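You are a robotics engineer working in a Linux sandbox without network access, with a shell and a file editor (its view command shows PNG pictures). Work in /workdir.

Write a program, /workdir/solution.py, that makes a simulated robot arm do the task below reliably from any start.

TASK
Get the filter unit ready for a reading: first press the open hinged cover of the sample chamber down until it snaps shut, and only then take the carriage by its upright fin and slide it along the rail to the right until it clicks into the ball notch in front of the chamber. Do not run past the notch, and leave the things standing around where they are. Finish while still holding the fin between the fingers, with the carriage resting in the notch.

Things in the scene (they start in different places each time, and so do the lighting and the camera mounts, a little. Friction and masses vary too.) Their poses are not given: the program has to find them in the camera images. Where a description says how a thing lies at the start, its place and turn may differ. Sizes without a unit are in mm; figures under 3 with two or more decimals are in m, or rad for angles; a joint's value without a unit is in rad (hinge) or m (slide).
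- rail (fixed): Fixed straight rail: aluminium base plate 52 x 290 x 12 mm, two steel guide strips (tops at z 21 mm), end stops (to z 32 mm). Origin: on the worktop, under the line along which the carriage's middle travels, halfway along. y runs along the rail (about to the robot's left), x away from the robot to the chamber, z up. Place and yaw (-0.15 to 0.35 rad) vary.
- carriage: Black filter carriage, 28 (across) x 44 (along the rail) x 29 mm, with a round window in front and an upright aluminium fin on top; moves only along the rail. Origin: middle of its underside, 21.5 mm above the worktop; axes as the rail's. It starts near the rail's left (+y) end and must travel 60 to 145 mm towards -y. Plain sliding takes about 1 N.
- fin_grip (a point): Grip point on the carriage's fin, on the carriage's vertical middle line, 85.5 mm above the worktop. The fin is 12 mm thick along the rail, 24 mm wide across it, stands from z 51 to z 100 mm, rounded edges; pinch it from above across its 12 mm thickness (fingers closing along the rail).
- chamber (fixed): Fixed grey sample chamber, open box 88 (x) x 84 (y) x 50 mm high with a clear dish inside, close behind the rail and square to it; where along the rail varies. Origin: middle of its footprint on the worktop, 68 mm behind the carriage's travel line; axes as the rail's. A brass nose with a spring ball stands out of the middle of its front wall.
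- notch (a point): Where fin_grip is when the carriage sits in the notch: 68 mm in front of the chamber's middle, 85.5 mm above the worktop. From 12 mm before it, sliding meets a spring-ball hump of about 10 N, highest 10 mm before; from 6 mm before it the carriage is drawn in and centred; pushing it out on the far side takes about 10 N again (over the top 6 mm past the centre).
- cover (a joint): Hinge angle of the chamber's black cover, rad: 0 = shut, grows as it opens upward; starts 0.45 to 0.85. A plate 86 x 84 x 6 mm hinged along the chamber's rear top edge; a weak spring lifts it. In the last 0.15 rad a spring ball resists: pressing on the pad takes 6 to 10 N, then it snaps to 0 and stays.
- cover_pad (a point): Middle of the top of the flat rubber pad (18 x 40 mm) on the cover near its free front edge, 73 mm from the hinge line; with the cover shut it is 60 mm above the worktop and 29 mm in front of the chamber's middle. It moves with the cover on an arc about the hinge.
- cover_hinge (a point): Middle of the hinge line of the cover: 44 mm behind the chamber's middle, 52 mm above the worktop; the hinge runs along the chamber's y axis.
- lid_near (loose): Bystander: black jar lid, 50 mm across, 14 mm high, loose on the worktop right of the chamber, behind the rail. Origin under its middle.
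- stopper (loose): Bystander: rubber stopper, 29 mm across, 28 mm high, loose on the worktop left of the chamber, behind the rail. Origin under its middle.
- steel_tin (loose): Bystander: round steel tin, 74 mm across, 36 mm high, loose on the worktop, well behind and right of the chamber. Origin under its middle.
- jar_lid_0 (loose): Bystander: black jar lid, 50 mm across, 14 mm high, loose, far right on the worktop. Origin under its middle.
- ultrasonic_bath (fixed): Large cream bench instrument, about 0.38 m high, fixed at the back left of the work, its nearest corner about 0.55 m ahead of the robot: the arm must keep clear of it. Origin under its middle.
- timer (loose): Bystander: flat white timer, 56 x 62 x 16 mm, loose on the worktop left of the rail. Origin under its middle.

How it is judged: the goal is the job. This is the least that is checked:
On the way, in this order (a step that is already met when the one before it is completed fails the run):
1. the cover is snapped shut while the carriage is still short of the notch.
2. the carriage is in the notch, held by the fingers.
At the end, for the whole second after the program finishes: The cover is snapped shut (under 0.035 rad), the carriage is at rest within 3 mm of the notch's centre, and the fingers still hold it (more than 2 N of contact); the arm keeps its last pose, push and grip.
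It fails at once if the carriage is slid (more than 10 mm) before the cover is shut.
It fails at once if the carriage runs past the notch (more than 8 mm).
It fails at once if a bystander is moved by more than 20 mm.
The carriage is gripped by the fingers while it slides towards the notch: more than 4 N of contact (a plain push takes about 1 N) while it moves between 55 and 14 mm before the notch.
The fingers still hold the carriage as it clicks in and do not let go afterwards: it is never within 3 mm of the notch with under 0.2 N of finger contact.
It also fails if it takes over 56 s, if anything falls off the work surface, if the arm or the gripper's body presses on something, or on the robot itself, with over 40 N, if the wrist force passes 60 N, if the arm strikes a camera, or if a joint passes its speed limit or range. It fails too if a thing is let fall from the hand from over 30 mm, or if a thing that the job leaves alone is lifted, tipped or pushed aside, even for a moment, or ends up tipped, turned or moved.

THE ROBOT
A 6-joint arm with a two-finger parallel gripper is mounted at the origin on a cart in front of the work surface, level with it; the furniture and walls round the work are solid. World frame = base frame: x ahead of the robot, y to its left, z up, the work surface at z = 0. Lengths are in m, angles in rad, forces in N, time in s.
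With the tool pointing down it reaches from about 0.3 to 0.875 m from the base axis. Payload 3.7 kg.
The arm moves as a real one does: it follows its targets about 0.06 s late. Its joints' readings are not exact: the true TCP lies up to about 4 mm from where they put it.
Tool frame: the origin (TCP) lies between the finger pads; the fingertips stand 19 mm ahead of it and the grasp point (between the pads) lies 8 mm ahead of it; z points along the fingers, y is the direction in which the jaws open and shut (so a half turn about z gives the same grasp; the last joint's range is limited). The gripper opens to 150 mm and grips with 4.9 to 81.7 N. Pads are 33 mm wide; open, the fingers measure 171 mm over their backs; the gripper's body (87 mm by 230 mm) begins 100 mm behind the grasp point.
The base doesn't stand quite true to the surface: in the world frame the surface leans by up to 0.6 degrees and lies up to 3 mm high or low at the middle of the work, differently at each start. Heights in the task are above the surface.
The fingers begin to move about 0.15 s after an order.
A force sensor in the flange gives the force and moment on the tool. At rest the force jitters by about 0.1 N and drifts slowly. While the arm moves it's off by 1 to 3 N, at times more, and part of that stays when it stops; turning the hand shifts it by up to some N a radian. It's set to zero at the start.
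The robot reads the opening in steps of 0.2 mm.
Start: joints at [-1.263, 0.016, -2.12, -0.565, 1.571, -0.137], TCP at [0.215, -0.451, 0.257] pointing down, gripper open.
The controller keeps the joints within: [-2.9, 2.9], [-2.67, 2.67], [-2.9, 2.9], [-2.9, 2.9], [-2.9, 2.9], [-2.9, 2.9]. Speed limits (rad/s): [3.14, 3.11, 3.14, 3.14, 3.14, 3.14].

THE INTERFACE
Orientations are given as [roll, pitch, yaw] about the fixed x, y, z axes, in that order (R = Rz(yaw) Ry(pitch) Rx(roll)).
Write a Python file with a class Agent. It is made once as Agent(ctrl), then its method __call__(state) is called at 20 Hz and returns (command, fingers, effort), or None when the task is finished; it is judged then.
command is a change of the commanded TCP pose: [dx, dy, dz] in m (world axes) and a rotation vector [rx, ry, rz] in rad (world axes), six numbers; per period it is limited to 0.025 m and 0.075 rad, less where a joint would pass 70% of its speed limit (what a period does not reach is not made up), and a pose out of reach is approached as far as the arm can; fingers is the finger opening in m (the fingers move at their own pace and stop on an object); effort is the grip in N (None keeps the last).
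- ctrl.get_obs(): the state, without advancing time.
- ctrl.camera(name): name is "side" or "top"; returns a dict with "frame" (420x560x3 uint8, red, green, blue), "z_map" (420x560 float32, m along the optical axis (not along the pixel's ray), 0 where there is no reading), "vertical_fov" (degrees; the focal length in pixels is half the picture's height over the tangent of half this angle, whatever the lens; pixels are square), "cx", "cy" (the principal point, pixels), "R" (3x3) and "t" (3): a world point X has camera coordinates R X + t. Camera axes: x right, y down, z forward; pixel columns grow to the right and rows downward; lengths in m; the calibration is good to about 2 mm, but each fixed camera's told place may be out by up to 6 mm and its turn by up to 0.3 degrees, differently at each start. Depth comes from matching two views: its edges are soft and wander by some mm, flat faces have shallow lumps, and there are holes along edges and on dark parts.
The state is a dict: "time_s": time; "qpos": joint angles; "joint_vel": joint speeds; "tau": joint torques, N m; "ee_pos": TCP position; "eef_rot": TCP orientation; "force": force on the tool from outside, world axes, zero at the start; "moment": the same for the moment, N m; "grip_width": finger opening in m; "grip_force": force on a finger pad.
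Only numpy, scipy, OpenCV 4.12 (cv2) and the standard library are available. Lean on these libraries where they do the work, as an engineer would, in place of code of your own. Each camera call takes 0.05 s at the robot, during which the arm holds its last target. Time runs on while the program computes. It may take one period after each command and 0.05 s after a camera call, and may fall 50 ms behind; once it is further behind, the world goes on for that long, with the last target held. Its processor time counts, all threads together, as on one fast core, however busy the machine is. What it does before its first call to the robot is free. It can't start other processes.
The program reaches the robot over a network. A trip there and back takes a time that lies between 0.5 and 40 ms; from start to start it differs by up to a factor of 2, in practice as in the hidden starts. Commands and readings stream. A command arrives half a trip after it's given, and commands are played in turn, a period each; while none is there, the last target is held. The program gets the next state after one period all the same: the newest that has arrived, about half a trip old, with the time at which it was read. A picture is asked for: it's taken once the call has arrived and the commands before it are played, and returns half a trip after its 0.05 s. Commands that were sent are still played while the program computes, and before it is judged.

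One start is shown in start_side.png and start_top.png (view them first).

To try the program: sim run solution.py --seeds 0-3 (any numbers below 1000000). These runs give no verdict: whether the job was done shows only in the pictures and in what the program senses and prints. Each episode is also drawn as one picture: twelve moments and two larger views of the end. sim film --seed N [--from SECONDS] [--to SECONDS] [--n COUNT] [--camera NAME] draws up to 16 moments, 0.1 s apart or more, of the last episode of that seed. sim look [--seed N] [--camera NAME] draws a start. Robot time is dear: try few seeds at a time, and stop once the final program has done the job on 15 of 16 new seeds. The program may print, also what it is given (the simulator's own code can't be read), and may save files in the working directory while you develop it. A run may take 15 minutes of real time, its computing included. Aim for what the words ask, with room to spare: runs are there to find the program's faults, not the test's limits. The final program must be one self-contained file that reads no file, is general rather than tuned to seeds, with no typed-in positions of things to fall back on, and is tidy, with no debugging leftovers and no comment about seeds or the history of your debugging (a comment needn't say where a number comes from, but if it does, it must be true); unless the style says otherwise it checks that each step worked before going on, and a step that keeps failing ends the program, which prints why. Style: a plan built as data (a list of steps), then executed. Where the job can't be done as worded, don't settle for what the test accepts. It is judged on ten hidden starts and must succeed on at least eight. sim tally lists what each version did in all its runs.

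View /workdir/start_side.png

View /workdir/start_top.png

```bash
cd /workdir; ls -la; sim --help; sim run --help; sim look --help; sim film --help; python3 -c "import numpy, scipy; print(numpy.__version__, scipy.__version__)"; python3 -c "import matplotlib"; nproc
```

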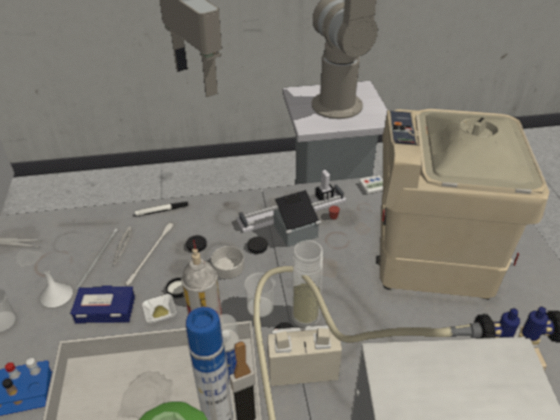

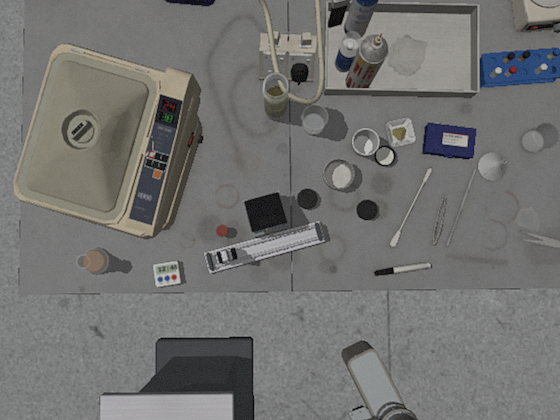

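```text
total 696
drwxr-xr-x  3 agent agent   4096 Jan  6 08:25 .
drwxr-xr-x 23 root  root    4096 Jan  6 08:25 ..
drwxr-xr-x  2 agent agent   4096 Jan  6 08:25 pics
-rw-r--r--  1 agent agent 306280 Jan  1  1970 start_side.png
-rw-r--r--  1 agent agent 393072 Jan  1  1970 start_top.png
usage: sim [-h] {run,look,film,tally} ...

positional arguments:
  {run,look,film,tally}

options:
  -h, --help            show this help message and exit
usage: sim run [-h] [--seeds SEEDS] [--film] program

positional arguments:
  program

options:
  -h, --help     show this help message and exit
  --seeds SEEDS
  --film
usage: sim look [-h] [--seed SEED] [--camera CAMERA]

options:
  -h, --help       show this help message and exit
  --seed SEED
  --camera CAMERA
usage: sim film [-h] [--seed SEED] [--from START] [--to STOP] [--n N]
                [--camera CAMERA]

options:
  -h, --help       show this help message and exit
  --seed SEED
  --from START
  --to STOP
  --n N
  --camera CAMERA
2.3.5 1.16.1
4
Traceback (most recent call last):
  File "<string>", line 1, in <module>
    import matplotlib
ModuleNotFoundError: No module named 'matplotlib'
```

```bash
cd /workdir; mkdir -p data; cat > grab.py <<'E'
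import numpy as np, pickle, time, os
class Agent:
    def __init__(s, ctrl):
        s.c=ctrl
    def __call__(s, st):
        d={'st':st,'top':[s.c.camera('top') for _ in range(4)],'side':[s.c.camera('side') for _ in range(4)]}
        n=len(os.listdir('/workdir/data'))
        pickle.dump(d,open(f'/workdir/data/g{n}.pkl','wb'))
        print(n,st)
        for k in('top','side'):
            c=d[k][0]; print(k,c['vertical_fov'],c['cx'],c['cy'],c['R'].round(3),-c['R'].T@c['t'])
        return None
E
sim run grab.py --seeds 0-5; ls data pics
```

```text
seed 0: ran (1.86 s)
  peaks (forces smoothed over 0.04 s; joint_speed as a share of its limit): {'wrist_N': 0.02, 'joint_speed': 0.0}
  printed:
    1 {'time_s': 0.0, 'qpos': array([-1.26281141,  0.01639699, -2.11960231, -0.56426809,  1.57080234,
           -0.13683199]), 'joint_vel': array([ 1.60003098e-03, -9.22520251e-04, -3.35733554e-03, -1.92421454e-03,
           -2.77070515e-03,  5.55685426e-05]), 'tau': array([-4.12377130e-02, -1.72531447e+01,  1.82346614e+01, -4.77729534e+00,
           -8.69827854e-03,  4.45010024e-03]), 'ee_pos': array([ 0.21510616, -0.45118934,  0.25718486]), 'eef_rot': array([-3.14145917e+00,  9.25328299e-04, -1.12597936e+00]), 'force': array([0., 0., 0.]), 'moment': array([-7.20445265e-05, -1.01368950e-03,  6.13191323e-04]), 'grip_force': 0.0, 'grip_width': 0.149947}
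    top 40.042531226867894 271.9323459371146 208.97046384779063 [[ 0.003 -1.    -0.004]
     [-0.997 -0.002 -0.078]
     [ 0.078  0.004 -0.997]] [ 0.47922293 -0.23093372  1.4057125 ]
    side 41.785752740128245 290.9729182136455 207.70080031602905 [[ 0.178  0.984 -0.006]
     [ 0.641 -0.121 -0.758]
     [-0.747  0.131 -0.652]] [ 1.53672667 -0.42666534  0.95251703]
seed 1: ran (1.92 s)
  peaks (forces smoothed over 0.04 s; joint_speed as a share of its limit): {'wrist_N': 0.03, 'joint_speed': 0.0}
  printed:
    3 {'time_s': 0.0, 'qpos': array([-1.26280027,  0.01619132, -2.12046414, -0.56428837,  1.57080186,
           -0.13679219]), 'joint_vel': array([-0.00054294, -0.00194466, -0.00266768, -0.0001667 ,  0.00361215,
            0.00256848]), 'tau': array([ 1.44513009e-01, -2.10871042e+01,  1.67583491e+01, -4.76770329e+00,
            1.71913153e-02,  1.05723809e-02]), 'ee_pos': array([ 0.21500058, -0.45083968,  0.25687022]), 'eef_rot': array([-3.14137298e+00,  1.55533269e-03, -1.12600791e+00]), 'force': array([0., 0., 0.]), 'moment': array([0.01174924, 0.00783237, 0.00442724]), 'grip_force': 0.0, 'grip_width': 0.149947}
    top 40.042531226867894 271.9323459371146 208.97046384779063 [[-0.019 -1.     0.006]
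     [-0.999  0.019 -0.046]
     [ 0.046 -0.007 -0.999]] [ 0.49033759 -0.23303435  1.39904855]
    side 41.785752740128245 290.9729182136455 207.70080031602905 [[ 0.163  0.987 -0.011]
     [ 0.649 -0.115 -0.752]
     [-0.743  0.115 -0.659]] [ 1.56218186 -0.41583614  0.96602362]
seed 2: ran (1.85 s)
  peaks (forces smoothed over 0.04 s; joint_speed as a share of its limit): {'wrist_N': 0.02, 'joint_speed': 0.0}
  printed:
    0 {'time_s': 0.0, 'qpos': array([-1.26277512,  0.01641014, -2.12045705, -0.56427323,  1.5707913 ,
           -0.13678049]), 'joint_vel': array([-0.00115613, -0.00143195,  0.001693  ,  0.00120684,  0.00200166,
           -0.00253424]), 'tau': array([-8.57007327e-02, -1.72520812e+01,  1.67863549e+01, -4.77437421e+00,
           -1.08016236e-02, -8.28134386e-03]), 'ee_pos': array([ 0.21500789, -0.45083059,  0.25676219]), 'eef_rot': array([-3.14135252e+00,  1.78153454e-03, -1.12599441e+00]), 'force': array([0., 0., 0.]), 'moment': array([-0.00018036,  0.00170691,  0.00128717]), 'grip_force': 0.0, 'grip_width': 0.149947}
    top 40.042531226867894 271.9323459371146 208.97046384779063 [[-0.029 -0.999 -0.012]
     [-0.997  0.03  -0.077]
     [ 0.078  0.01  -0.997]] [ 0.46251694 -0.25122531  1.42650685]
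    side 41.785752740128245 290.9729182136455 207.70080031602905 [[ 0.202  0.979 -0.003]
     [ 0.645 -0.135 -0.752]
     [-0.737  0.149 -0.659]] [ 1.55751787 -0.42814572  0.9691781 ]
seed 3: ran (1.93 s)
  peaks (forces smoothed over 0.04 s; joint_speed as a share of its limit): {'wrist_N': 0.02, 'joint_speed': 0.0}
  printed:
    2 {'time_s': 0.0, 'qpos': array([-1.2627879 ,  0.01618442, -2.12046869, -0.56427596,  1.57083114,
           -0.13680038]), 'joint_vel': array([-0.00148229, -0.00054344,  0.00013506,  0.00193691, -0.00040919,
           -0.00173039]), 'tau': array([-1.74351440e-01, -2.11606542e+01,  1.67283995e+01, -4.75410573e+00,
           -1.45756911e-02, -1.82731312e-03]), 'ee_pos': array([ 0.21501182, -0.45082992,  0.25686878]), 'eef_rot': array([-3.14134258e+00,  1.56130501e-03, -1.12598735e+00]), 'force': array([0., 0., 0.]), 'moment': array([-0.00924952,  0.00144873,  0.00705114]), 'grip_force': 0.0, 'grip_width': 0.149947}
    top 40.042531226867894 271.9323459371146 208.97046384779063 [[-0.012 -1.    -0.006]
     [-0.997  0.013 -0.072]
     [ 0.072  0.005 -0.997]] [ 0.46617556 -0.245841    1.41889747]
    side 41.785752740128245 290.9729182136455 207.70080031602905 [[ 0.184  0.983  0.02 ]
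     [ 0.669 -0.11  -0.735]
     [-0.72   0.149 -0.678]] [ 1.52655659 -0.42666737  0.97265785]
seed 4: ran (1.9 s)
  peaks (forces smoothed over 0.04 s; joint_speed as a share of its limit): {'wrist_N': 0.02, 'joint_speed': 0.0}
  printed:
    5 {'time_s': 0.0, 'qpos': array([-1.26279634,  0.01641306, -2.12045942, -0.56426351,  1.57080568,
           -0.13680152]), 'joint_vel': array([-0.00040338,  0.0008249 , -0.00111422, -0.00140337, -0.00158102,
            0.00052129]), 'tau': array([ 1.16666709e-01, -1.73963386e+01,  1.67309342e+01, -4.76138984e+00,
           -7.07320204e-03, -6.19750924e-03]), 'ee_pos': array([ 0.21500077, -0.4508306 ,  0.25675753]), 'eef_rot': array([-3.14133619e+00,  1.79443714e-03, -1.12599459e+00]), 'force': array([0., 0., 0.]), 'moment': array([ 0.00164079, -0.00306883,  0.01436062]), 'grip_force': 0.0, 'grip_width': 0.149947}
    top 40.042531226867894 271.9323459371146 208.97046384779063 [[-0.033 -0.999  0.008]
     [-0.997  0.032 -0.075]
     [ 0.075 -0.01  -0.997]] [ 0.48914864 -0.23313     1.39854159]
    side 41.785752740128245 290.9729182136455 207.70080031602905 [[ 0.139  0.99   0.018]
     [ 0.656 -0.078 -0.751]
     [-0.742  0.116 -0.661]] [ 1.54888732 -0.41337876  0.97236655]
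seed 5: ran (1.91 s)
  peaks (forces smoothed over 0.04 s; joint_speed as a share of its limit): {'wrist_N': 0.04, 'joint_speed': 0.0}
  printed:
    4 {'time_s': 0.0, 'qpos': array([-1.26278895,  0.01618755, -2.12046514, -0.56429759,  1.57081322,
           -0.13682014]), 'joint_vel': array([ 9.78263370e-04,  1.22273851e-03, -1.29171347e-03, -2.51137775e-03,
            1.11458873e-03,  8.29613483e-05]), 'tau': array([-7.27841099e-02, -2.10019406e+01,  1.67944126e+01, -4.76857064e+00,
           -2.22599329e-02,  5.21474164e-03]), 'ee_pos': array([ 0.21500909, -0.45083828,  0.25687355]), 'eef_rot': array([-3.14136331e+00,  1.54189968e-03, -1.12596865e+00]), 'force': array([0., 0., 0.]), 'moment': array([-0.01382052, -0.00486083, -0.00117908]), 'grip_force': 0.0, 'grip_width': 0.149947}
    top 40.042531226867894 271.9323459371146 208.97046384779063 [[-0.02  -1.    -0.006]
     [-0.996  0.02  -0.086]
     [ 0.086  0.005 -0.996]] [ 0.4556308  -0.24765096  1.424217  ]
    side 41.785752740128245 290.9729182136455 207.70080031602905 [[ 0.207  0.978 -0.005]
     [ 0.633 -0.138 -0.762]
     [-0.746  0.154 -0.648]] [ 1.56527715 -0.43480062  0.95742062]
6 run
data:
g0.pkl
g1.pkl
g2.pkl
g3.pkl
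g4.pkl
g5.pkl

pics:
```

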